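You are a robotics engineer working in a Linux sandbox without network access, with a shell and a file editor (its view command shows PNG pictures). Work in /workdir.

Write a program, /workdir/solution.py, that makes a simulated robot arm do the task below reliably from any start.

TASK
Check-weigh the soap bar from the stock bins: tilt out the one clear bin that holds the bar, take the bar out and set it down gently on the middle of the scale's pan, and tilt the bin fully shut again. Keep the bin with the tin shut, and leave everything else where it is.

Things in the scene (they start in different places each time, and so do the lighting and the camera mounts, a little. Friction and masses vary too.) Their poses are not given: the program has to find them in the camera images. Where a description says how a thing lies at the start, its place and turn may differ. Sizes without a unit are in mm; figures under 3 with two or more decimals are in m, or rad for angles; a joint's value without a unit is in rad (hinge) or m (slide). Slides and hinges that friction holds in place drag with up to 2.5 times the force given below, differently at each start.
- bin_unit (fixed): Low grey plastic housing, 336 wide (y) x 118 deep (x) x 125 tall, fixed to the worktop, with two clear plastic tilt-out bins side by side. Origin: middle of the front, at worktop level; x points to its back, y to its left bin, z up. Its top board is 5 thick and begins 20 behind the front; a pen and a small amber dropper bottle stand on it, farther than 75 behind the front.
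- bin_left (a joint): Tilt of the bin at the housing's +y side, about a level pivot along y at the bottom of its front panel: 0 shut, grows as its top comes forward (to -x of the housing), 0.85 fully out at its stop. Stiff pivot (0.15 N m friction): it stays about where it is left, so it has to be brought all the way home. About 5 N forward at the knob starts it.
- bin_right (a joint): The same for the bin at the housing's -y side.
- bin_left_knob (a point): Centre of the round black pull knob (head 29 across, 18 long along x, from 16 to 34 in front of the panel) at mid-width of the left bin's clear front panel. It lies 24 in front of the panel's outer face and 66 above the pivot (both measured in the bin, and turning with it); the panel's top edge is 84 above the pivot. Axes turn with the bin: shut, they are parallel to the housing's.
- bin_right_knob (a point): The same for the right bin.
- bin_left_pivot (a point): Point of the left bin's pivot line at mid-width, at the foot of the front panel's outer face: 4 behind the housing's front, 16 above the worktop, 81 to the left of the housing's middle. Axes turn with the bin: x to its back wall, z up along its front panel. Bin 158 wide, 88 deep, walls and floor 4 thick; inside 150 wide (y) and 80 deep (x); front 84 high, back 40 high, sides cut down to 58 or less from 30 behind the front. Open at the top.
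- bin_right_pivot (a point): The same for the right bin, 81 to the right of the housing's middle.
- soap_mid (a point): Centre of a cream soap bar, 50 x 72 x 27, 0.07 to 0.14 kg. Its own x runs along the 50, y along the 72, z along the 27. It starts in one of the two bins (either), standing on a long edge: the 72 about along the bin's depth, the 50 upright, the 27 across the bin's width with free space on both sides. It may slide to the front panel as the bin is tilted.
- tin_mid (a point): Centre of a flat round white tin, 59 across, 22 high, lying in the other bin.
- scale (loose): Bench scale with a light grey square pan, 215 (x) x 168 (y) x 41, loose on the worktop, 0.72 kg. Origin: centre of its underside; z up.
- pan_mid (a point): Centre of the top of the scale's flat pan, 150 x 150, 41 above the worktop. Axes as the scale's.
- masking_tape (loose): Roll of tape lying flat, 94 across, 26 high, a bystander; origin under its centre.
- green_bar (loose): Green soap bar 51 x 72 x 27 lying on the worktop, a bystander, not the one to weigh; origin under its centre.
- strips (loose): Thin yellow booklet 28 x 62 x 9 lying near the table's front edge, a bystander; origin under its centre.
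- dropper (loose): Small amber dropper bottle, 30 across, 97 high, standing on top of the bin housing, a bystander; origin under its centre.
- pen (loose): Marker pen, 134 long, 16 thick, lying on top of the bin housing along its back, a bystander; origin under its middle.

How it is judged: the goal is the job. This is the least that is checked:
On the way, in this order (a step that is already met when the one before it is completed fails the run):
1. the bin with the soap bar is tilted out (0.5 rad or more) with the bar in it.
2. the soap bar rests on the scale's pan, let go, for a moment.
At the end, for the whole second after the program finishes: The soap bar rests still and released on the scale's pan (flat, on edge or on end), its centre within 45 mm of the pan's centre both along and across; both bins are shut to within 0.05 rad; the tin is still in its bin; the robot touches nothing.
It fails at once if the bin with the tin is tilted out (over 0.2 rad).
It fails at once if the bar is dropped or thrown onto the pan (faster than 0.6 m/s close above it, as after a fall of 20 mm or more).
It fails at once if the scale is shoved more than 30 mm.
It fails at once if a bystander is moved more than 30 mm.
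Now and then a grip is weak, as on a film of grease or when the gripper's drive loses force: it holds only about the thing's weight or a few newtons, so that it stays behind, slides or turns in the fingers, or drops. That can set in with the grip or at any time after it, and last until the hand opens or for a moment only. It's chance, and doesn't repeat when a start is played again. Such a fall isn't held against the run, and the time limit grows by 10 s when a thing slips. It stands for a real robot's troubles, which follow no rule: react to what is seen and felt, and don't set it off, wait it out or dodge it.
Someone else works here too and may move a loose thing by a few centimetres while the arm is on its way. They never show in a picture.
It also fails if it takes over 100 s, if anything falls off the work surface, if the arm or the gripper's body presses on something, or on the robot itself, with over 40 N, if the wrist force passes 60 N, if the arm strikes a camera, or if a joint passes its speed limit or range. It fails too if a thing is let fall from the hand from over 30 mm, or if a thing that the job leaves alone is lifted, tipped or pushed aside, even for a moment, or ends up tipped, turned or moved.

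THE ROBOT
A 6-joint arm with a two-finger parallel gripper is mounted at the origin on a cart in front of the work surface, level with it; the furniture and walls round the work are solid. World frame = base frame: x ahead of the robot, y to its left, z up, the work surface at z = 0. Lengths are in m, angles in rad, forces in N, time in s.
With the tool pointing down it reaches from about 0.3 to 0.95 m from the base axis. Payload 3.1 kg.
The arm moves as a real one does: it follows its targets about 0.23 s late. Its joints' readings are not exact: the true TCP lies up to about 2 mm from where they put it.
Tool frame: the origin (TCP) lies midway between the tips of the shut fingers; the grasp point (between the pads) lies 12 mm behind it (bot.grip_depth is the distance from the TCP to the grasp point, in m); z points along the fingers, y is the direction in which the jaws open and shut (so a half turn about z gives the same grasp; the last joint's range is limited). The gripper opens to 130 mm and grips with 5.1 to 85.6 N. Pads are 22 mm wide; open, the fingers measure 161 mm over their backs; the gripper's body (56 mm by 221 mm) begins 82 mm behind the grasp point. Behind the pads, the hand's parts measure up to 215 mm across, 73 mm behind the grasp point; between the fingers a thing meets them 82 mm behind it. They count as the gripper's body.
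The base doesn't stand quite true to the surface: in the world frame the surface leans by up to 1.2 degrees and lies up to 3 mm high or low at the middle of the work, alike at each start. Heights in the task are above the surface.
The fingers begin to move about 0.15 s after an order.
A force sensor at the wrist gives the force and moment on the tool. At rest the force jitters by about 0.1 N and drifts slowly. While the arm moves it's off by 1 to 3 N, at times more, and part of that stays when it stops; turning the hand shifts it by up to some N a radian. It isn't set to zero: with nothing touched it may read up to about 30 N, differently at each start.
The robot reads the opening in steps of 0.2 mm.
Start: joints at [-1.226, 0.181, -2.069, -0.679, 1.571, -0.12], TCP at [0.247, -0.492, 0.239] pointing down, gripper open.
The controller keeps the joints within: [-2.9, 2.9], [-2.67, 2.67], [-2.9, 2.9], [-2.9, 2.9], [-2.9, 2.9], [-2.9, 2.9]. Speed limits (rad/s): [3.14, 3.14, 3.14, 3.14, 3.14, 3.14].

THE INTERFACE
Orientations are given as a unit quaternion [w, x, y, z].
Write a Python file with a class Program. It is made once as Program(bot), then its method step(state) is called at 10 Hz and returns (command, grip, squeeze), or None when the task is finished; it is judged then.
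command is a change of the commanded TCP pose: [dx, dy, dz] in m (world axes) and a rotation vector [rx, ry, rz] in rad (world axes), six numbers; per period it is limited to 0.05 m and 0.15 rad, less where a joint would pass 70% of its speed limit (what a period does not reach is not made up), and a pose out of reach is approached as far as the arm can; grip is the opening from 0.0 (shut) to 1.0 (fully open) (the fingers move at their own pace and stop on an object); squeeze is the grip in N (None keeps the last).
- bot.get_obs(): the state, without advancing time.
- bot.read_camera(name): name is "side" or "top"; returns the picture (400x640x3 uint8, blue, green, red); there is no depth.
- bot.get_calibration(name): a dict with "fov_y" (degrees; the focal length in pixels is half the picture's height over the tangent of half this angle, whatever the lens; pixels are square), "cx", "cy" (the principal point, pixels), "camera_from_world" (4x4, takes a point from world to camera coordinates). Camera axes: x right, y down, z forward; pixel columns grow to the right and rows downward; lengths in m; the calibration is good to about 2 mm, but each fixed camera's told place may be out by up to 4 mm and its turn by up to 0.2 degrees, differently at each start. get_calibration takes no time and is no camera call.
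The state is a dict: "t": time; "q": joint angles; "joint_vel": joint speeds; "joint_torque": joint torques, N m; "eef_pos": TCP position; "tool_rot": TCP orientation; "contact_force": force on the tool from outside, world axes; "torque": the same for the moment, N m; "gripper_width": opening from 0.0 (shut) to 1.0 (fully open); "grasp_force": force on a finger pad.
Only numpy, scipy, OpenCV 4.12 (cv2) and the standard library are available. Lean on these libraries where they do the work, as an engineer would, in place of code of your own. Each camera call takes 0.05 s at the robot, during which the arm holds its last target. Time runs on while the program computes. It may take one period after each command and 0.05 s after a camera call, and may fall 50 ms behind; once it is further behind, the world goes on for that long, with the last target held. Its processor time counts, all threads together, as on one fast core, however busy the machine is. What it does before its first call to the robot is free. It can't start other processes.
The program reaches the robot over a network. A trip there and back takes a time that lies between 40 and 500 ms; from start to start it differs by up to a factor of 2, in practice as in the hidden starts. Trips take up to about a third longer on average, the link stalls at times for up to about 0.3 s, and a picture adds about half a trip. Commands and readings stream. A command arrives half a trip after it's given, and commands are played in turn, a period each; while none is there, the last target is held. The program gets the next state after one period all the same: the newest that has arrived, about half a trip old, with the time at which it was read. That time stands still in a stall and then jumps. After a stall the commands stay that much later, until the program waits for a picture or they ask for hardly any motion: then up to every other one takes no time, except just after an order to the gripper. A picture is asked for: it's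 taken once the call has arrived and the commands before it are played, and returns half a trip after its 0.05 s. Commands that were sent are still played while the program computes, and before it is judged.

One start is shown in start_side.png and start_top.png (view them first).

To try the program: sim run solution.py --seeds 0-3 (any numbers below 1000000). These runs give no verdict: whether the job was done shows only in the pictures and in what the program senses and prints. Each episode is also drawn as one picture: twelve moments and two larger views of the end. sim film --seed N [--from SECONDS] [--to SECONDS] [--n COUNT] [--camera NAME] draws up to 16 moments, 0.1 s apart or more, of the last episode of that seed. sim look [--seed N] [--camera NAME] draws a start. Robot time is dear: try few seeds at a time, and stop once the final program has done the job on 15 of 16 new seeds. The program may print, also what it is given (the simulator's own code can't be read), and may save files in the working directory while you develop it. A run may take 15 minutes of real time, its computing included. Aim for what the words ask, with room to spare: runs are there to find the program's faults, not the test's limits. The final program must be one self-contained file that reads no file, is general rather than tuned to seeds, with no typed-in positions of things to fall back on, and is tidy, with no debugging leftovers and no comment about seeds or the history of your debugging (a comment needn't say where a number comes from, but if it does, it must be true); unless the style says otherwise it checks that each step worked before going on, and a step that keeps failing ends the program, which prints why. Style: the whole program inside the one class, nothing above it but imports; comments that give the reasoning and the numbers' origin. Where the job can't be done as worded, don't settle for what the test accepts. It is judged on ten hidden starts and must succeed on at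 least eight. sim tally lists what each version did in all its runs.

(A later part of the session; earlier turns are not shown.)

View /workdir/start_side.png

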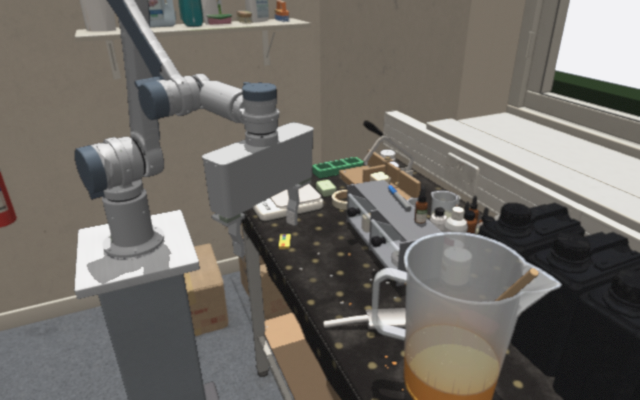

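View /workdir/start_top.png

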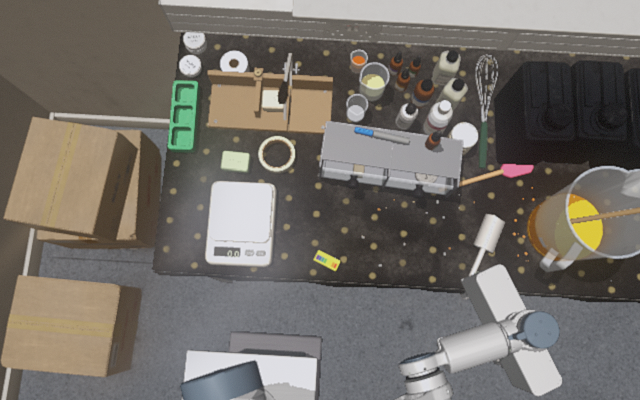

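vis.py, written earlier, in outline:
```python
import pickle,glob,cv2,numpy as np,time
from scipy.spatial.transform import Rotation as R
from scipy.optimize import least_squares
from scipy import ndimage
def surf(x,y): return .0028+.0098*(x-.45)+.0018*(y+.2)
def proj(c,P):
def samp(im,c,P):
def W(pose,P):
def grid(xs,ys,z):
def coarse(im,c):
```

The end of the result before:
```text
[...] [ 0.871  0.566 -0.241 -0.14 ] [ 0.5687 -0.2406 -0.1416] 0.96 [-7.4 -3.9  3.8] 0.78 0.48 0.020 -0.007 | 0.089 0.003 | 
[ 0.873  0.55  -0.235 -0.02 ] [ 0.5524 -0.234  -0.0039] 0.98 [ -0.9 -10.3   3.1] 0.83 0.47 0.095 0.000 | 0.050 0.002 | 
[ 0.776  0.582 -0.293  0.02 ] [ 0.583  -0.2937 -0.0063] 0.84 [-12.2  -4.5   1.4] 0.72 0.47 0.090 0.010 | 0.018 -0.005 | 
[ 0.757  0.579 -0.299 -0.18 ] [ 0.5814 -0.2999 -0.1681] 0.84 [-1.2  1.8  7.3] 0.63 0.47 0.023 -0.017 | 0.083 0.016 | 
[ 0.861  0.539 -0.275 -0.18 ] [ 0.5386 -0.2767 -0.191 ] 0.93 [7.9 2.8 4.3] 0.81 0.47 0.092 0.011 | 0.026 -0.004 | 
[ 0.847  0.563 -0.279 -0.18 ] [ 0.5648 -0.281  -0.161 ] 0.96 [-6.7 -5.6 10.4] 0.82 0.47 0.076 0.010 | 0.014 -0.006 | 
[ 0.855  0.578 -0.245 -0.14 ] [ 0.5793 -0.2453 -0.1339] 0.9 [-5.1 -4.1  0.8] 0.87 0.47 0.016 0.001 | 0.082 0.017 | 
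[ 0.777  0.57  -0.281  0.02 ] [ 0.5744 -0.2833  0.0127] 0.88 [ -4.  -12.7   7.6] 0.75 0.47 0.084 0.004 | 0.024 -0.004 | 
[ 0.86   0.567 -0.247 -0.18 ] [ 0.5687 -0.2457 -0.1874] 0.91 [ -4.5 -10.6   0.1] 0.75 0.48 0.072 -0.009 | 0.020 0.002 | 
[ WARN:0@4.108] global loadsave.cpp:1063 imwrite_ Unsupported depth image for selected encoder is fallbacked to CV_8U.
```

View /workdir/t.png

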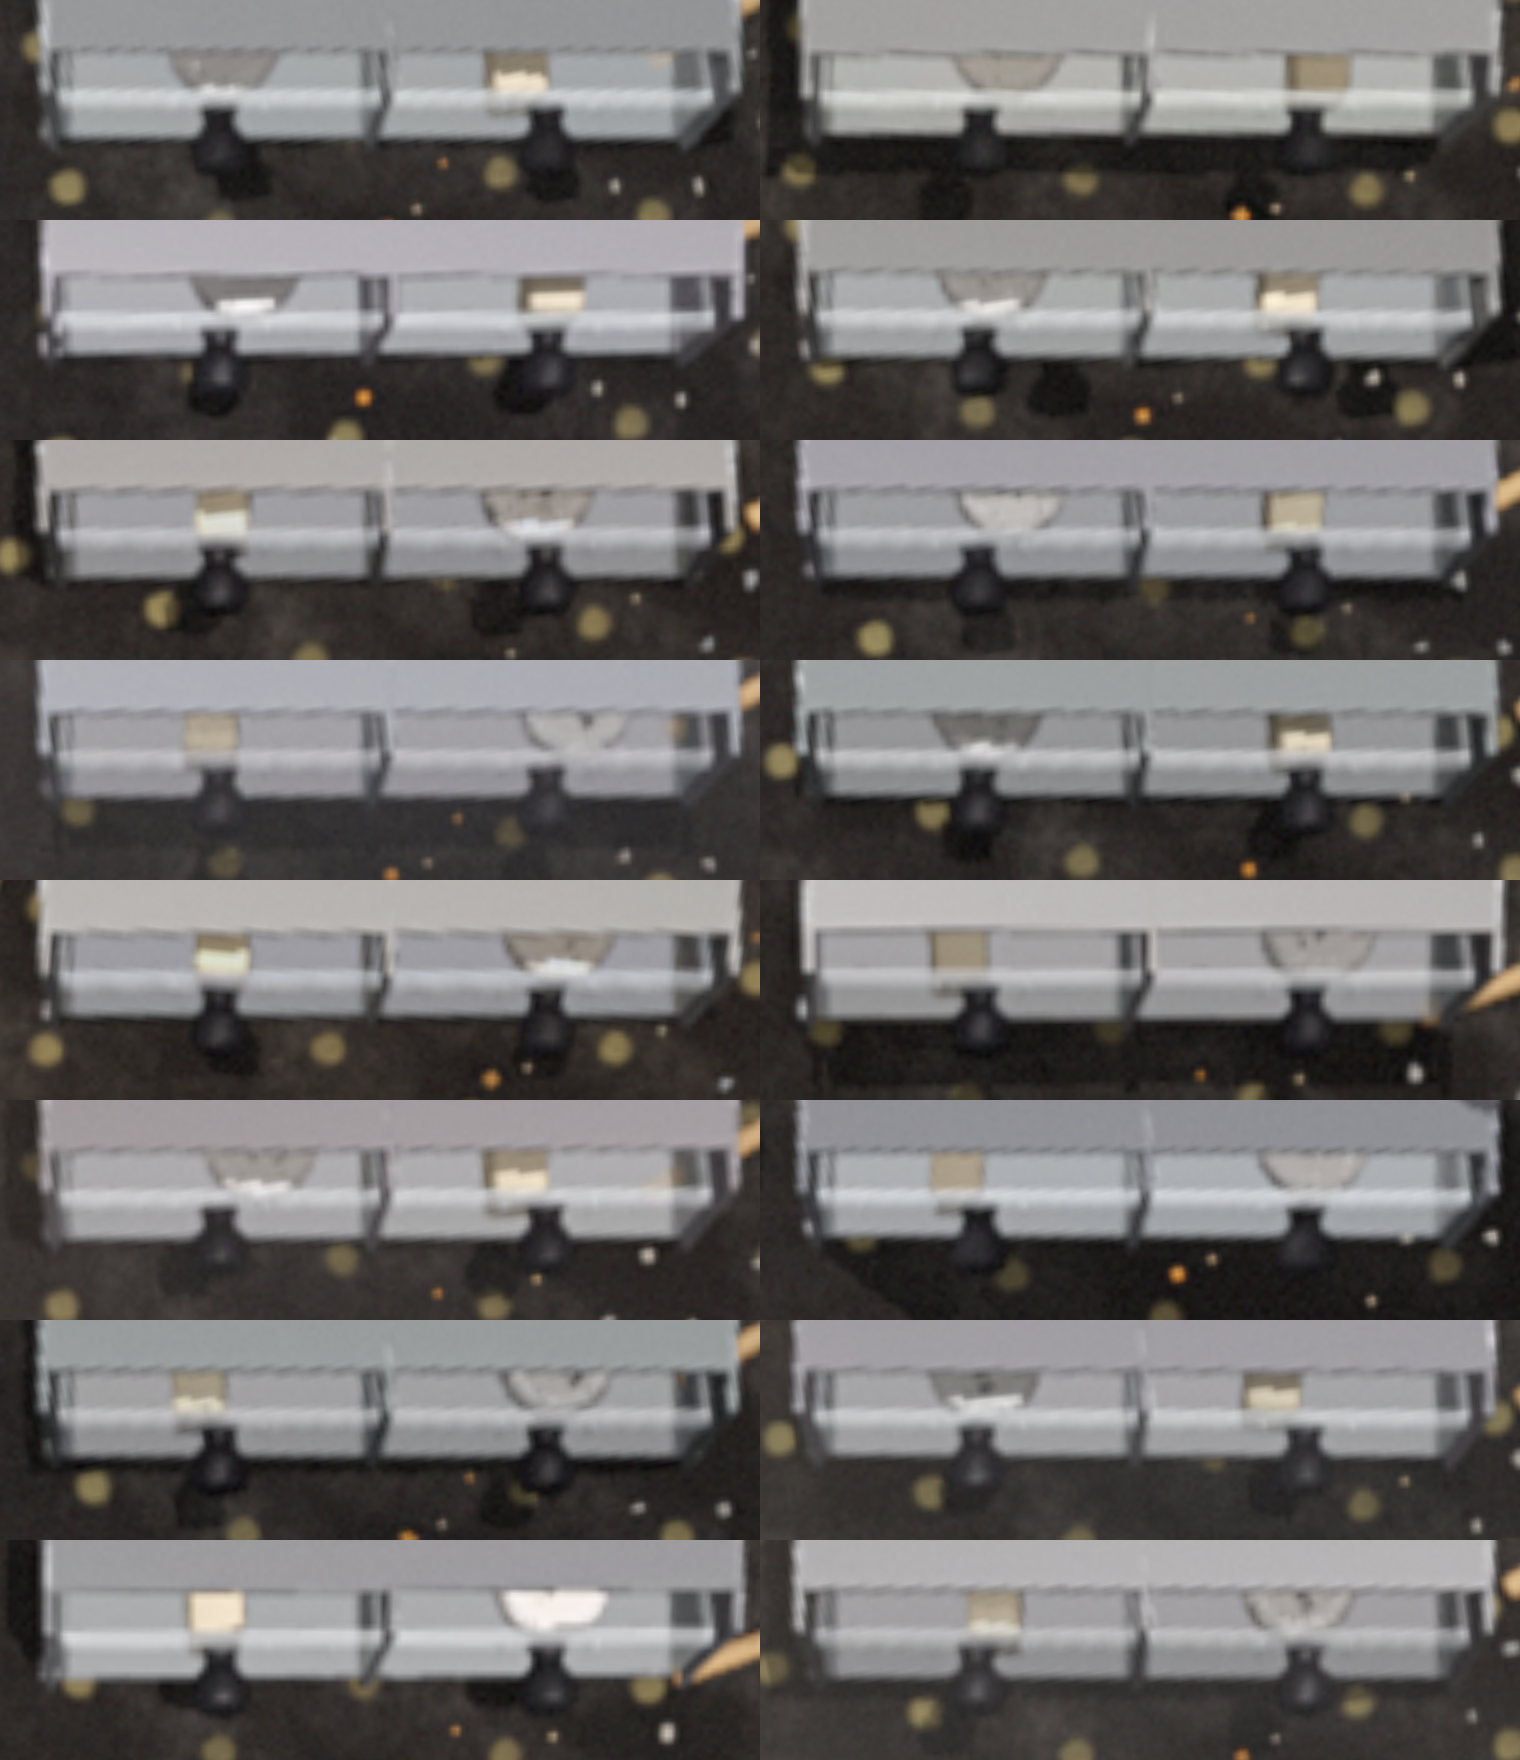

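```bash
cd /workdir; cat > proto.py <<'E'
import sys; sys.path.insert(0,'/workdir')
import numpy as np, pickle, cv2, time
from scipy.spatial.transform import Rotation as R
import vis
from vis import W,samp,grid
DOWN=R.from_quat([1,0,0,0])
class Program:
    def __init__(s, bot):
        s.bot=bot; s.g=None; s.grip=1.; s.sq=20; s.log=[]; s.pics=[]; s.tag=''
    def tcp(s,p,r): return p+r.apply([0,0,s.bot.grip_depth])
    def step(s, st):
        s.st=st; s.mr=R.from_quat(st['tool_rot'],scalar_first=True); s.mp=st['eef_pos']-s.mr.apply([0,0,s.bot.grip_depth])
        if s.g is None:
            s.p=s.mp.copy(); s.r=s.mr; s.g=s.run()
        try: p,r=next(s.g)
        except StopIteration:
            pickle.dump((s.log,s.pics,s.H,s.cal,s.side),open('/workdir/data/run_%d.pkl'%time.time_ns(),'wb')); return None
        c=np.r_[s.tcp(p,r)-s.tcp(s.p,s.r),(r*s.r.inv()).as_rotvec()]; s.p=p.copy(); s.r=r
        s.log.append((dict(st),s.p.copy(),s.mp,s.tag))
        return c,s.grip,s.sq
    def move(s,p,r=None,v=.25):
        r=s.r if r is None else r
        p=np.array(p,float);p0=s.p.copy();r0=s.r;d=(r*r0.inv()).as_rotvec()
        n=int(max(np.linalg.norm(p-p0)/v,np.linalg.norm(d)/.9)*15)+2
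        for i in range(1,n+1):
            a=i/n;a=a*a*(3-2*a); yield p0+a*(p-p0),R.from_rotvec(a*d)*r0
    def wait(s,n):
        for i in range(n): yield s.p,s.r
    def look(s,n):
        s.pics.append((n,s.bot.read_camera('top'),s.bot.read_camera('side'),s.p.copy(),s.r.as_quat())); print(n,round(s.st['t'],1))
    def run(s):
        s.look('start'); s.cal={c:s.bot.get_calibration(c) for c in('top','side')}
        top=s.pics[0][1].astype('f4');c=s.cal['top']
        H,q=vis.edgefit(top,c,vis.coarse(top,c)[1:],[vis.BACK,vis.L,vis.Rr]);s.H=H
        ys=np.arange(-.06,.0601,.001);o=[]
        for sd in(1,-1):
            v=samp(top,c,W(H,grid(np.arange(.012,.028,.002),ys+sd*.081,.07))).mean(0)
            y=(v[:,1]+v[:,2]-2*v[:,0])/v.sum(1);y-=np.percentile(y,25)
            k=vis.ndimage.uniform_filter1d(y,21);o.append((k.max(),sd,ys[k.argmax()]))
        _,sd,by=max(o);s.side=sd;dy=0
        hand=lambda t:R.from_euler('z',H[2])*R.from_euler('y',-t)*DOWN
        def B(th,u,y,w): return W(H,np.array([.004+u*np.cos(th)-w*np.sin(th),sd*.081+y+dy,.016+u*np.sin(th)+w*np.cos(th)]))
        K=lambda th:(B(th,-.026,0,.066),hand(th*.48/.85))
        s.grip=.06/.13
        yield from s.move(B(0,-.04,0,.15),hand(0))
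        yield from s.move(*K(0),v=.1); yield from s.wait(7); f0=s.st['contact_force'].copy()
        s.tag='grip';s.grip=0;s.sq=8; yield from s.wait(10)
        f=hand(0).inv().apply(s.st['contact_force']-f0);w=s.st['gripper_width']*.13;print('w',w,f)
        dy=-np.sign(f[1])*max(w-.029,0)/2
        yield from s.move(*K(0),v=.02); s.sq=25; yield from s.wait(8)
        s.tag='open'
        for th in np.r_[np.linspace(0,.78,30),np.arange(.79,.92,.01)]: yield K(th)
        yield from s.wait(6);s.tag='rel';s.grip=.06/.13; yield from s.wait(6);s.tag=''
        yield from s.move(s.p+s.r.apply([0,0,-.05]))
        view=B(0,-.19,0,.12)
        yield from s.move(view,hand(0)); yield from s.wait(2); s.look('open')
        s.grip=.07/.13;G=B(.85,.04,by,.031);rg=hand(.45)
        yield from s.move(G+rg.apply([0,0,-.09]),rg);s.tag='down'
        yield from s.move(G,v=.08); yield from s.wait(5);s.tag='gripbar';s.grip=0;s.sq=30;yield from s.wait(10);s.tag='pull'
        yield from s.move(B(.85,.043,by,.09),v=.08)
        yield from s.move(s.p+[0,0,.04],v=.1);s.tag=''
        yield from s.move(B(0,-.13,0,.12),hand(-.4)); yield from s.wait(2);s.look('held')
        pan=np.array([.455,.15,.044]) if sd<0 else np.array([.46,.17,.044])
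        yield from s.move(pan+[0,0,.06]);yield from s.wait(2);s.look('hover')
        yield from s.move(pan+[0,0,.036],v=.05);s.sq=12;yield from s.wait(7);f0=s.st['contact_force'].copy();s.tag='set'
        while s.st['contact_force'][2]-f0[2]<2.5 and s.p[2]>.05: yield s.p-[0,0,.0005],s.r
        print('touch',s.mp);yield s.mp,s.r; yield from s.wait(4);s.grip=.07/.13;yield from s.wait(6);s.tag=''
        yield from s.move(s.p+[0,0,.07]); yield from s.move(view,hand(0));yield from s.wait(2);s.look('placed')
        s.grip=.06/.13;p,r=K(.85)
        yield from s.move(p+r.apply([0,0,-.05]),r);yield from s.move(p,v=.08);yield from s.wait(5);s.tag='grip2';s.grip=0;s.sq=25;yield from s.wait(10)
        s.tag='shut'
        for th in np.r_[np.linspace(.85,.06,30),np.arange(.05,-.07,-.01)]: yield K(th)
        yield from s.wait(6);s.tag='rel';s.grip=.06/.13; yield from s.wait(6);s.tag=''
        yield from s.move(B(0,-.04,0,.15));yield from s.move(view,hand(0)); yield from s.wait(2); s.look('shut')
E
cat > pl.py <<'E'
import pickle,glob,sys,numpy as np,cv2
from scipy.spatial.transform import Rotation as R
log,pics,H,cal,sd=pickle.load(open(sorted(glob.glob('data/run_*'))[int(sys.argv[1])],'rb'))
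f0=log[0][0]['contact_force'];Ri=R.from_euler('z',-H[2])
for st,p,mp,tag in log:
    if tag:print(tag,'%.1f'%st['t'],(Ri.apply(mp-[*H[:2],0])*1000).round(1),Ri.apply(st['contact_force']-f0).round(1),'%.1f %.1f'%(st['gripper_width']*130,st['grasp_force']))
cv2.imwrite('t.png',np.vstack([np.hstack([cv2.resize(p[1][90:310,150:510],None,fx=1.8,fy=1.8,interpolation=2) for p in pics[i:i+3]]) for i in(0,3)]+[np.hstack([cv2.resize(p[2][140:287,220:460],(648,396),interpolation=2) for p in pics[i:i+3]]) for i in(0,3)]))
E
sim run proto.py --seeds 0; python3 pl.py -1
```

View /workdir/t.png

```text
seed 0: ran (51.79 s, 0.09 s of it while the program computed)
  peaks (forces smoothed over 0.04 s; joint_speed as a share of its limit): {'wrist_N': 32.32, 'joint_speed': 0.44}
  printed:
    start 0.0
    w 0.028092882343917783 [1.52074724 0.91608015 1.02812969]
    open 14.0
    held 23.0
    hover 27.1
    touch [0.4548041  0.14929038 0.06696435]
    placed 37.9
    shut 49.7
seed 0 drawn, picture: /workdir/pics/film_18_0.png
1 run
grip 4.8 [-22.1 -81.9  86.1] [-1.1 -0.4 -0.1] 60.0 0.0
grip 4.9 [-22.1 -81.9  86. ] [-1.1 -0.5  0.1] 60.0 0.0
grip 5.0 [-22.1 -81.8  85.9] [-1.1 -0.4 -0.1] 60.0 0.0
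grip 5.1 [-22.1 -81.8  85.9] [-1.1 -0.4 -0. ] 60.0 0.0
grip 5.2 [-22.2 -81.8  85.8] [-1.2 -0.5 -0. ] 58.9 0.0
grip 5.3 [-22.2 -81.8  85.8] [-1.1 -0.4 -0. ] 34.7 0.0
grip 5.4 [-22.2 -82.2  85.8] [ 0.5 -1.3 -1.2] 28.1 8.0
grip 5.5 [-22.2 -82.2  85.8] [ 0.4 -1.3 -1.1] 28.1 8.0
grip 5.6 [-22.2 -82.2  85.8] [ 0.4 -1.2 -1.2] 28.1 8.0
grip 5.7 [-22.2 -82.2  85.8] [ 0.5 -1.3 -1.1] 28.1 8.0
grip 5.8 [-22.2 -82.2  85.8] [ 0.4 -1.3 -1.1] 28.1 8.0
grip 5.9 [-22.2 -82.2  85.8] [ 0.4 -1.3 -1. ] 28.1 8.0
grip 6.0 [-22.2 -82.2  85.8] [ 0.3 -1.3 -1.1] 28.1 8.0
grip 6.1 [-22.2 -82.2  85.8] [ 0.4 -1.3 -1. ] 28.1 8.0
grip 6.2 [-22.2 -82.2  85.8] [ 0.4 -1.3 -1.1] 28.1 8.0
grip 6.3 [-22.2 -82.2  85.9] [ 0.6 -1.6 -1.6] 27.6 25.0
grip 6.4 [-22.2 -82.2  85.8] [ 0.8 -1.6 -1.5] 27.6 25.0
grip 6.5 [-22.2 -82.2  85.8] [ 0.7 -1.5 -1.4] 27.6 25.0
grip 6.6 [-22.2 -82.2  85.8] [ 0.8 -1.6 -1.5] 27.6 25.0
grip 6.7 [-22.2 -82.2  85.8] [ 0.9 -1.6 -1.5] 27.6 25.0
open 6.8 [-22.2 -82.2  85.8] [ 0.8 -1.6 -1.4] 27.6 25.0
open 6.9 [-22.2 -82.2  85.8] [ 0.8 -1.6 -1.5] 27.6 25.0
open 7.0 [-22.2 -82.2  85.8] [ 0.8 -1.5 -1.4] 27.6 25.0
open 7.1 [-22.2 -82.2  85.8] [ 0.8 -1.5 -1.4] 27.6 25.0
open 7.2 [-22.2 -82.2  85.8] [ 0.7 -1.5 -1.4] 27.6 25.0
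open 7.3 [-22.2 -82.2  85.9] [ 3.4 -3.3 -2.7] 27.6 25.0
open 7.4 [-22.4 -82.2  85.8] [ 8.  -5.2 -4.5] 27.6 25.0
open 7.5 [-23.5 -82.2  85.4] [ 7.1 -3.8 -3. ] 27.6 25.0
open 7.5 [-24.4 -82.2  85. ] [ 7.4 -4.1 -2.8] 27.6 25.0
open 7.7 [-26.3 -82.2  84.2] [ 6.7 -4.1 -1.9] 27.6 25.0
open 7.8 [-27.9 -82.2  83.5] [ 7.  -3.6 -1.3] 27.6 25.0
open 7.9 [-29.2 -82.2  82.9] [ 6.9 -3.9 -0.1] 27.6 25.0
open 8.0 [-30.4 -82.2  82.2] [ 6.3 -3.9  0.5] 27.6 25.0
open 8.1 [-32.1 -82.2  81.3] [ 5.9 -3.4  1.5] 27.6 25.0
open 8.2 [-33.6 -82.2  80.4] [ 5.3 -3.3  2.8] 27.6 25.0
open 8.3 [-35.2 -82.2  79.5] [ 4.9 -3.1  4.1] 27.6 25.0
open 8.4 [-36.5 -82.2  78.6] [ 4.  -3.2  5.3] 27.6 25.0
open 8.5 [-37.8 -82.1  77.7] [ 3.1 -2.6  6.7] 27.6 25.0
open 8.6 [-39.4 -82.2  76.5] [ 1.9 -1.8  8.1] 27.6 25.0
open 8.7 [-40.6 -82.2  75.6] [ 0.7 -1.6  9.5] 27.6 25.0
open 8.8 [-42.2 -82.2  74.4] [ 0.  -0.7 11.2] 27.6 25.0
open 8.9 [-43.7 -82.2  73.1] [-2.4 -0.2 12.3] 27.6 25.0
open 9.0 [-45.  -82.2  71.8] [-3.9 -0.2 14. ] 27.6 25.0
open 9.1 [-46.8 -82.2  70.1] [-6.1  0.9 15.2] 27.6 25.0
open 9.2 [-48.2 -82.2  68.6] [-6.6  1.8 15.4] 27.6 25.0
open 9.3 [-49.9 -82.2  66.8] [-8.   2.4 16. ] 27.6 25.0
open 9.4 [-51.2 -82.2  65.2] [-9.   2.9 15.9] 27.6 25.0
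open 9.4 [-52.3 -82.2  64. ] [-9.8  2.9 16. ] 27.6 25.0
open 9.6 [-54.1 -82.2  61.5] [-10.9   3.4  15.7] 27.6 25.0
open 9.7 [-55.5 -82.2  59.6] [-11.1   3.5  15.1] 27.6 25.0
open 9.8 [-56.7 -82.2  57.8] [-11.4   3.7  14.4] 27.6 25.0
open 9.9 [-57.5 -82.1  56.5] [-11.9   4.   14.2] 27.6 25.0
open 10.0 [-58.9 -82.1  54.1] [-12.2   4.2  13.1] 27.6 25.0
open 10.1 [-59.7 -82.1  52.5] [-11.7   4.6  12.6] 27.6 25.0
open 10.2 [-60.8 -82.1  50.5] [-11.    4.2  11.4] 27.6 25.0
open 10.3 [-61.4 -82.1  49.1] [-10.5   3.7  10.9] 27.6 25.0
open 10.4 [-61.7 -82.1  48.4] [-10.6   3.6  10.8] 27.6 25.0
open 10.5 [-62.1 -82.1  47.6] [-10.4   4.   10.6] 27.6 25.0
open 10.6 [-62.4 -82.1  46.9] [-10.5   3.7  10.5] 27.6 25.0
open 10.7 [-62.7 -82.1  46.1] [-10.2   3.7  10.5] 27.6 25.0
open 10.8 [-63.  -82.1  45.5] [-10.7   3.5  10.2] 27.6 25.0
open 10.9 [-63.3 -82.1  44.8] [-10.7   3.6  10. ] 27.6 25.0
open 11.0 [-63.4 -82.1  44.4] [-11.4   4.2  11.6] 27.6 25.0
open 11.1 [-63.4 -82.1  44.3] [-13.5   4.1  14.6] 27.6 25.0
open 11.2 [-63.4 -82.1  44.3] [-15.3   4.3  16.8] 27.6 25.0
open 11.3 [-63.3 -82.1  44.3] [-17.2   4.3  19.7] 27.6 25.0
open 11.4 [-63.3 -82.1  44.2] [-18.7   4.3  22.1] 27.6 25.0
open 11.5 [-63.3 -82.1  44.2] [-19.5   5.4  24.2] 27.6 25.0
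open 11.6 [-63.3 -82.1  44.2] [-19.7   5.7  24.9] 27.6 25.0
rel 11.7 [-63.3 -82.1  44.2] [-19.7   5.7  25.2] 27.6 25.0
rel 11.8 [-63.3 -82.1  44.2] [-19.6   5.7  25. ] 27.6 25.0
rel 11.9 [-63.3 -82.1  44.2] [-19.7   5.7  25. ] 27.6 25.0
rel 12.0 [-63.3 -82.1  44.2] [-19.6   5.7  25. ] 27.6 25.0
rel 12.1 [-63.3 -82.1  44.2] [-19.7   5.8  25. ] 27.6 25.0
rel 12.2 [-64.6 -81.4  40.1] [-2.1  0.8 -1. ] 46.1 0.0
down 15.8 [-84.2 -72.2 147.4] [-0.3  0.1 -0.2] 70.0 0.0
down 15.9 [-67.1 -70.3 148.9] [-0.5 -0.3 -0.8] 70.0 0.0
down 16.0 [-54.2 -68.8 150. ] [-0.2 -0.9 -0.3] 70.0 0.0
down 16.1 [-43.  -67.4 151. ] [-0.3 -0.3 -0.8] 70.0 0.0
down 16.2 [-37.  -66.6 151.3] [-0.7 -0.3 -0.4] 70.0 0.0
down 16.3 [-33.8 -66.2 150.9] [-1.  -0.4 -0.1] 70.0 0.0
down 16.4 [-32.4 -66.1 149.9] [-1.3 -0.7 -0.2] 70.0 0.0
down 16.5 [-29.9 -66.  146.5] [-1.1 -0.2 -0. ] 70.0 0.0
down 16.6 [-27.9 -65.9 142.7] [-0.9 -0.1 -0.4] 70.0 0.0
down 16.7 [-26.3 -65.7 139.7] [-1.2  0.1 -0.2] 70.0 0.0
down 16.8 [-23.4 -65.7 133.8] [-0.8 -0.1 -0. ] 70.0 0.0
down 16.9 [-20.9 -65.8 128.7] [-0.5 -0.5 -0.5] 70.0 0.0
down 17.0 [-17.7 -65.8 122. ] [-1.1 -0.4  0.5] 70.0 0.0
down 17.1 [-14.6 -65.8 115.5] [-1.  -0.2  0.4] 70.0 0.0
down 17.2 [-11.7 -65.8 109.5] [-0.7 -0.7 -0.5] 70.0 0.0
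down 17.3 [ -8.3 -65.9 102.4] [-0.8 -0.4 -0.6] 70.0 0.0
down 17.4 [ -5.3 -65.9  96.1] [-1.1 -0.6 -0.9] 70.0 0.0
down 17.5 [ -2.9 -65.8  91.1] [-0.9  0.1 -1.1] 70.0 0.0
down 17.6 [ -0.  -65.8  85.2] [-0.9  0.1 -1. ] 70.0 0.0
down 17.7 [  1.9 -65.8  81.2] [-1.4 -0.3 -0.4] 70.0 0.0
down 17.8 [  4.  -65.8  76.9] [-0.8 -0.4 -0.4] 70.0 0.0
down 17.9 [  5.4 -65.8  73.8] [-0.7 -0.1 -0.4] 70.0 0.0
down 18.0 [  6.3 -65.8  72. ] [-0.7 -0.4 -0.2] 70.0 0.0
gripbar 18.1 [  6.6 -65.8  71.4] [-0.8 -0.2 -0.3] 70.0 0.0
gripbar 18.2 [  6.8 -65.8  71. ] [-0.8 -0.4 -0.5] 70.0 0.0
gripbar 18.3 [  6.9 -65.8  70.8] [-0.7 -0.5 -0.4] 70.0 0.0
gripbar 18.4 [  6.9 -65.8  70.8] [-0.8 -0.5 -0.4] 70.0 0.0
gripbar 18.5 [  6.9 -65.8  70.7] [-0.8 -0.5 -0.2] 70.0 0.0
gripbar 18.6 [  6.9 -65.8  70.7] [-0.9 -0.5 -0.2] 55.9 0.0
gripbar 18.7 [  7.  -66.2  70.8] [-1.3 -1.2  0.3] 27.9 0.0
gripbar 18.8 [  7.  -66.2  70.8] [-1.6 -0.4 -0. ] 26.8 30.0
gripbar 18.9 [  7.  -66.1  70.8] [-1.6 -0.5 -0.1] 26.8 30.0
gripbar 19.0 [  7.  -66.2  70.8] [-1.6 -0.5 -0.1] 26.8 30.0
pull 19.1 [  7.  -66.2  70.8] [-1.5 -0.6  0. ] 26.8 30.0
pull 19.2 [  7.  -66.2  70.8] [-1.5 -0.5 -0.1] 26.8 30.0
pull 19.3 [  7.  -66.1  70.8] [-1.5 -0.5 -0. ] 26.8 30.0
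pull 19.4 [  7.  -66.1  70.8] [-1.5 -0.5  0. ] 26.8 30.0
pull 19.5 [  6.9 -66.1  70.8] [-1.5 -0.5 -0. ] 26.8 30.0
pull 19.6 [  7.  -66.1  70.8] [-0.8 -0.7 -0.1] 26.8 30.0
pull 19.7 [  6.  -65.2  71.7] [ 1.3 -0.2 -0.5] 26.8 30.0
pull 19.8 [  4.1 -64.9  73.3] [ 0.8 -0.4 -1.3] 26.8 30.0
pull 19.9 [ -0.3 -65.2  77.3] [-0.8 -0.4 -1.9] 26.8 30.0
pull 20.0 [ -4.4 -65.5  81.3] [-0.8 -0.4 -2. ] 26.8 30.0
pull 20.1 [ -7.7 -65.7  84.6] [-0.2 -0.8 -1.8] 26.8 30.0
pull 20.2 [-13.1 -65.9  90. ] [-1.2 -0.5 -2. ] 26.8 30.0
pull 20.3 [-17.4 -66.   94.2] [-0.4 -0.2 -1.7] 26.8 30.0
pull 20.4 [-21.2 -66.   97.9] [-0.8 -0.3 -1.5] 26.8 30.0
pull 20.5 [-26.  -66.  102.6] [-1.2 -0.5 -1.6] 26.8 30.0
pull 20.6 [-29.3 -65.9 105.7] [-0.5 -0.2 -1.9] 26.8 30.0
pull 20.7 [-32.6 -65.9 108.9] [-1.2 -0.2 -1.7] 26.8 30.0
pull 20.8 [-34.1 -65.9 110.5] [-0.9 -0.5 -1.5] 26.8 30.0
pull 20.9 [-34.9 -65.8 112.3] [-1.1 -0.5 -2.5] 26.8 30.0
pull 21.0 [-35.2 -65.8 115. ] [-1.  -0.2 -2.1] 26.8 30.0
pull 21.1 [-35.4 -65.7 119.8] [-0.5 -0.1 -2.1] 26.8 30.0
set 29.6 [-200.6  414.2   81. ] [-1.1 -0.2 -1.1] 26.8 12.0
set 29.6 [-200.6  414.3   80.7] [-1.  -0.3 -1.2] 26.8 12.0
set 29.8 [-200.6  414.3   80.6] [-0.9 -0.1 -1. ] 26.8 12.0
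set 29.8 [-200.6  414.2   80.6] [-1.  -0.2 -1.1] 26.8 12.0
set 29.9 [-200.6  414.2   80.6] [-1.  -0.2 -1.1] 26.8 12.0
set 30.0 [-200.7  414.2   80.5] [-1.  -0.2 -1. ] 26.8 12.0
set 30.1 [-200.6  414.2   80.4] [-1.  -0.3 -0.8] 26.8 12.0
set 30.1 [-200.6  414.2   80.4] [-1.  -0.3 -0.8] 26.8 12.0
set 30.3 [-200.7  414.2   79.7] [-0.9 -0.3 -0.8] 26.8 12.0
set 30.4 [-200.7  414.2   79.2] [-0.8 -0.3 -1. ] 26.8 12.0
set 30.5 [-200.7  414.2   78.8] [-0.8 -0.3 -0.8] 26.8 12.0
set 30.6 [-200.7  414.2   78.3] [-0.9 -0.3 -0.9] 26.8 12.0
set 30.7 [-200.7  414.2   77.8] [-1.2 -0.1 -0.7] 26.8 12.0
set 30.8 [-200.7  414.2   77.3] [-0.8 -0.2 -0.6] 26.8 12.0
set 30.9 [-200.7  414.2   76.8] [-1.  -0.4 -0.6] 26.8 12.0
set 31.1 [-200.7  414.2   76.2] [-0.9 -0.3 -0.9] 26.8 12.0
set 31.1 [-200.7  414.2   75.9] [-0.9 -0.4 -0.7] 26.8 12.0
set 31.2 [-200.7  414.2   75.2] [-0.6 -0.2 -1.1] 26.8 12.0
set 31.3 [-200.7  414.2   74.8] [-0.7 -0.3 -0.7] 26.8 12.0
set 31.4 [-200.7  414.2   74.3] [-0.8 -0.5 -0.8] 26.8 12.0
set 31.5 [-200.7  414.2   73.8] [-0.9 -0.3 -0.9] 26.8 12.0
set 31.6 [-200.7  414.2   73.3] [-1.  -0.3 -0.7] 26.8 12.0
set 31.7 [-200.7  414.2   72.8] [-0.8 -0.2 -0.6] 26.8 12.0
set 31.8 [-200.7  414.2   72.4] [-0.8 -0.2 -0.6] 26.8 12.0
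set 31.8 [-200.7  414.2   72.4] [-0.8 -0.2 -0.6] 26.8 12.0
set 32.0 [-200.7  414.2   71.3] [-0.8 -0.  -0.8] 26.8 12.0
set 32.1 [-200.7  414.2   70.7] [-0.9 -0.3 -0.6] 26.8 12.0
set 32.2 [-200.7  414.2   70.3] [-1.  -0.3 -0.9] 26.8 12.0
set 32.4 [-200.7  414.2   69.7] [-1.2 -0.2 -0.9] 26.8 12.0
set 32.5 [-200.7  414.2   69.2] [-1.  -0.2 -1. ] 26.8 12.0
set 32.5 [-200.7  414.2   68.8] [-1.  -0.3 -0.9] 26.8 12.0
set 32.6 [-200.7  414.2   68.2] [-0.8 -0.7 -0.7] 26.8 12.0
set 32.7 [-200.7  414.2   67.8] [-0.9 -0.1 -0.6] 26.8 12.0
set 32.9 [-200.7  414.2   67.2] [-1.3 -0.5 -0.7] 26.8 12.0
set 32.9 [-200.6  414.3   67. ] [-2.  -0.8  2.4] 26.8 12.0
set 33.0 [-200.1  414.5   66.9] [-3.1 -0.9  8. ] 26.8 12.0
set 33.1 [-199.7  414.7   66.9] [-4.1 -1.3 13.5] 26.8 12.0
set 33.2 [-199.4  414.8   66.8] [-5.3 -2.1 18.8] 26.8 12.0
set 33.3 [-199.1  415.    66.8] [-6.3 -2.7 23.3] 26.8 12.0
set 33.4 [-198.8  415.3   66.7] [-6.2 -3.1 24.8] 26.8 12.0
set 33.5 [-198.7  415.3   66.7] [-7.  -3.4 26.4] 26.8 12.0
set 33.6 [-198.8  415.3   66.8] [-0.3 -0.  10.8] 26.8 12.0
set 33.8 [-199.2  415.    66.8] [0.7 0.6 6.3] 26.8 12.0
set 33.8 [-199.6  414.5   66.7] [0.3 1.  2.2] 27.9 0.0
set 33.9 [-200.7  413.9   66.3] [-0.8 -0.3  0.6] 49.9 0.0
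grip2 41.3 [-63.3 -81.8  44.2] [-0.6 -0.3 -0.5] 60.0 0.0
grip2 41.4 [-63.  -81.8  43.8] [-0.6 -0.2 -0.4] 60.0 0.0
grip2 41.5 [-63.  -81.8  43.6] [-0.8 -0.2 -0.5] 60.0 0.0
grip2 41.6 [-62.9 -81.8  43.6] [-0.8 -0.2 -0.4] 60.0 0.0
grip2 41.7 [-62.9 -81.8  43.5] [-1.  -0.  -0.4] 59.6 0.0
grip2 41.8 [-62.9 -81.8  43.5] [-0.8 -0.1 -0.4] 39.3 0.0
grip2 41.9 [-62.9 -82.   43.5] [-1.2 -1.3 -0.6] 27.6 25.0
grip2 42.0 [-62.9 -82.   43.5] [-0.5 -0.8 -0.6] 27.6 25.0
grip2 42.1 [-62.9 -82.1  43.5] [-0.4 -0.9 -0.7] 27.6 25.0
grip2 42.2 [-62.9 -82.   43.5] [-0.5 -0.8 -0.8] 27.6 25.0
shut 42.3 [-62.9 -82.1  43.5] [-0.4 -0.8 -0.7] 27.6 25.0
shut 42.4 [-62.9 -82.1  43.5] [-0.4 -0.8 -0.7] 27.6 25.0
shut 42.5 [-62.9 -82.1  43.5] [-0.3 -0.9 -0.8] 27.6 25.0
shut 42.6 [-62.9 -82.1  43.5] [-0.5 -1.  -0.7] 27.6 25.0
shut 42.7 [-62.9 -82.1  43.5] [-0.4 -0.9 -0.7] 27.6 25.0
shut 42.8 [-62.9 -82.1  43.5] [-0.5 -0.2  1.6] 27.6 25.0
shut 42.9 [-62.9 -82.   43.5] [ 1.  -1.4 -3.7] 27.6 25.0
shut 43.0 [-62.7 -82.1  44.3] [ 2.1 -1.5 -6.3] 27.6 25.0
shut 43.1 [-61.8 -82.   46.4] [ 1.8 -2.3 -6.4] 27.6 25.0
shut 43.2 [-61.  -82.1  48.2] [ 1.8 -1.9 -7. ] 27.6 25.0
shut 43.3 [-60.5 -82.1  49.3] [ 2.1 -2.3 -7.1] 27.6 25.0
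shut 43.4 [-59.4 -82.1  51.4] [ 2.4 -2.5 -7.8] 27.6 25.0
shut 43.5 [-58.8 -82.1  52.7] [ 2.4 -2.3 -8. ] 27.6 25.0
shut 43.6 [-58.  -82.1  54.1] [ 2.5 -2.5 -8.7] 27.6 25.0
shut 43.7 [-56.9 -82.1  55.9] [ 2.6 -2.7 -8.7] 27.6 25.0
shut 43.8 [-56.  -82.1  57.2] [ 2.7 -2.6 -8.9] 27.6 25.0
shut 43.9 [-55.1 -82.1  58.6] [ 2.9 -2.9 -9.5] 27.6 25.0
shut 44.0 [-54.1 -82.1  60.1] [ 2.5 -2.7 -9.2] 27.6 25.0
shut 44.1 [-53.  -82.1  61.5] [ 1.9 -2.5 -9.8] 27.6 25.0
shut 44.2 [-51.8 -82.1  63.1] [  2.7  -2.4 -10.2] 27.6 25.0
shut 44.3 [-50.5 -82.1  64.7] [  3.   -2.3 -11.4] 27.6 25.0
shut 44.4 [-49.1 -82.1  66.4] [  3.3  -3.3 -12.4] 27.6 25.0
shut 44.5 [-47.7 -82.1  67.9] [  4.   -3.2 -12.8] 27.6 25.0
shut 44.6 [-46.3 -82.1  69.2] [  4.3  -3.9 -12.4] 27.6 25.0
shut 44.7 [-45.  -82.1  70.5] [  3.5  -3.8 -13.2] 27.6 25.0
shut 44.8 [-43.6 -82.1  71.7] [  3.2  -4.  -13.2] 27.6 25.0
shut 44.9 [-42.3 -82.1  72.9] [  3.2  -3.6 -13. ] 27.6 25.0
shut 45.0 [-41.  -82.1  73.9] [  2.8  -4.1 -13.3] 27.6 25.0
shut 45.1 [-39.7 -82.1  75. ] [  1.7  -4.3 -13.1] 27.6 25.0
shut 45.2 [-38.2 -82.1  76. ] [  1.6  -4.2 -12.8] 27.6 25.0
shut 45.3 [-36.7 -82.1  77. ] [  0.8  -3.4 -12.8] 27.6 25.0
shut 45.4 [-35.9 -82.1  77.6] [  0.9  -3.9 -12.4] 27.6 25.0
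shut 45.5 [-33.9 -82.2  78.9] [ -0.2  -3.9 -12.2] 27.6 25.0
shut 45.6 [-32.6 -82.1  79.6] [ -0.4  -4.  -11.5] 27.6 25.0
shut 45.7 [-30.3 -82.2  80.9] [ -0.7  -3.5 -11.3] 27.6 25.0
shut 45.8 [-28.6 -82.2  81.9] [  0.6  -4.6 -13.6] 27.6 25.0
shut 45.9 [-27.3 -82.1  82.6] [  1.4  -5.5 -16.3] 27.6 25.0
shut 46.0 [-26.5 -82.1  82.9] [  1.   -5.6 -16.5] 27.6 25.0
shut 46.1 [-25.9 -82.1  83.2] [  0.8  -5.8 -16.1] 27.6 25.0
shut 46.2 [-25.2 -82.1  83.5] [  0.5  -5.7 -15.8] 27.6 25.0
shut 46.3 [-24.6 -82.1  83.8] [  0.5  -5.5 -16.1] 27.6 25.0
shut 46.4 [-24.  -82.2  84. ] [ -0.1  -5.4 -15.8] 27.6 25.0
shut 46.5 [-23.4 -82.2  84.2] [ -0.3  -5.1 -15.7] 27.6 25.0
shut 46.6 [-22.9 -82.1  84.5] [ -0.1  -5.2 -15.3] 27.6 25.0
shut 46.7 [-22.1 -82.1  84.7] [ -1.9  -4.9 -14.4] 27.6 25.0
shut 46.8 [-22.1 -82.1  84.7] [ -5.2  -4.6 -13.9] 27.6 25.0
shut 46.9 [-22.1 -82.2  84.7] [ -8.2  -3.6 -12.2] 27.6 25.0
shut 47.0 [-22.  -82.1  84.7] [-10.3  -3.3 -11.3] 27.6 25.0
rel 47.1 [-22.  -82.2  84.7] [-10.8  -3.1 -10.9] 27.6 25.0
rel 47.2 [-22.  -82.2  84.7] [-11.   -2.9 -10.9] 27.6 25.0
rel 47.3 [-22.  -82.1  84.7] [-11.2  -3.  -10.8] 27.6 25.0
rel 47.4 [-22.  -82.2  84.7] [-11.3  -2.9 -10.6] 27.6 25.0
rel 47.5 [-21.7 -82.1  84.9] [-8.2 -2.4 -6.1] 28.7 1.0
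rel 47.6 [-15.3 -80.   90. ] [-0.8 -0.9  0.4] 53.1 0.0
```

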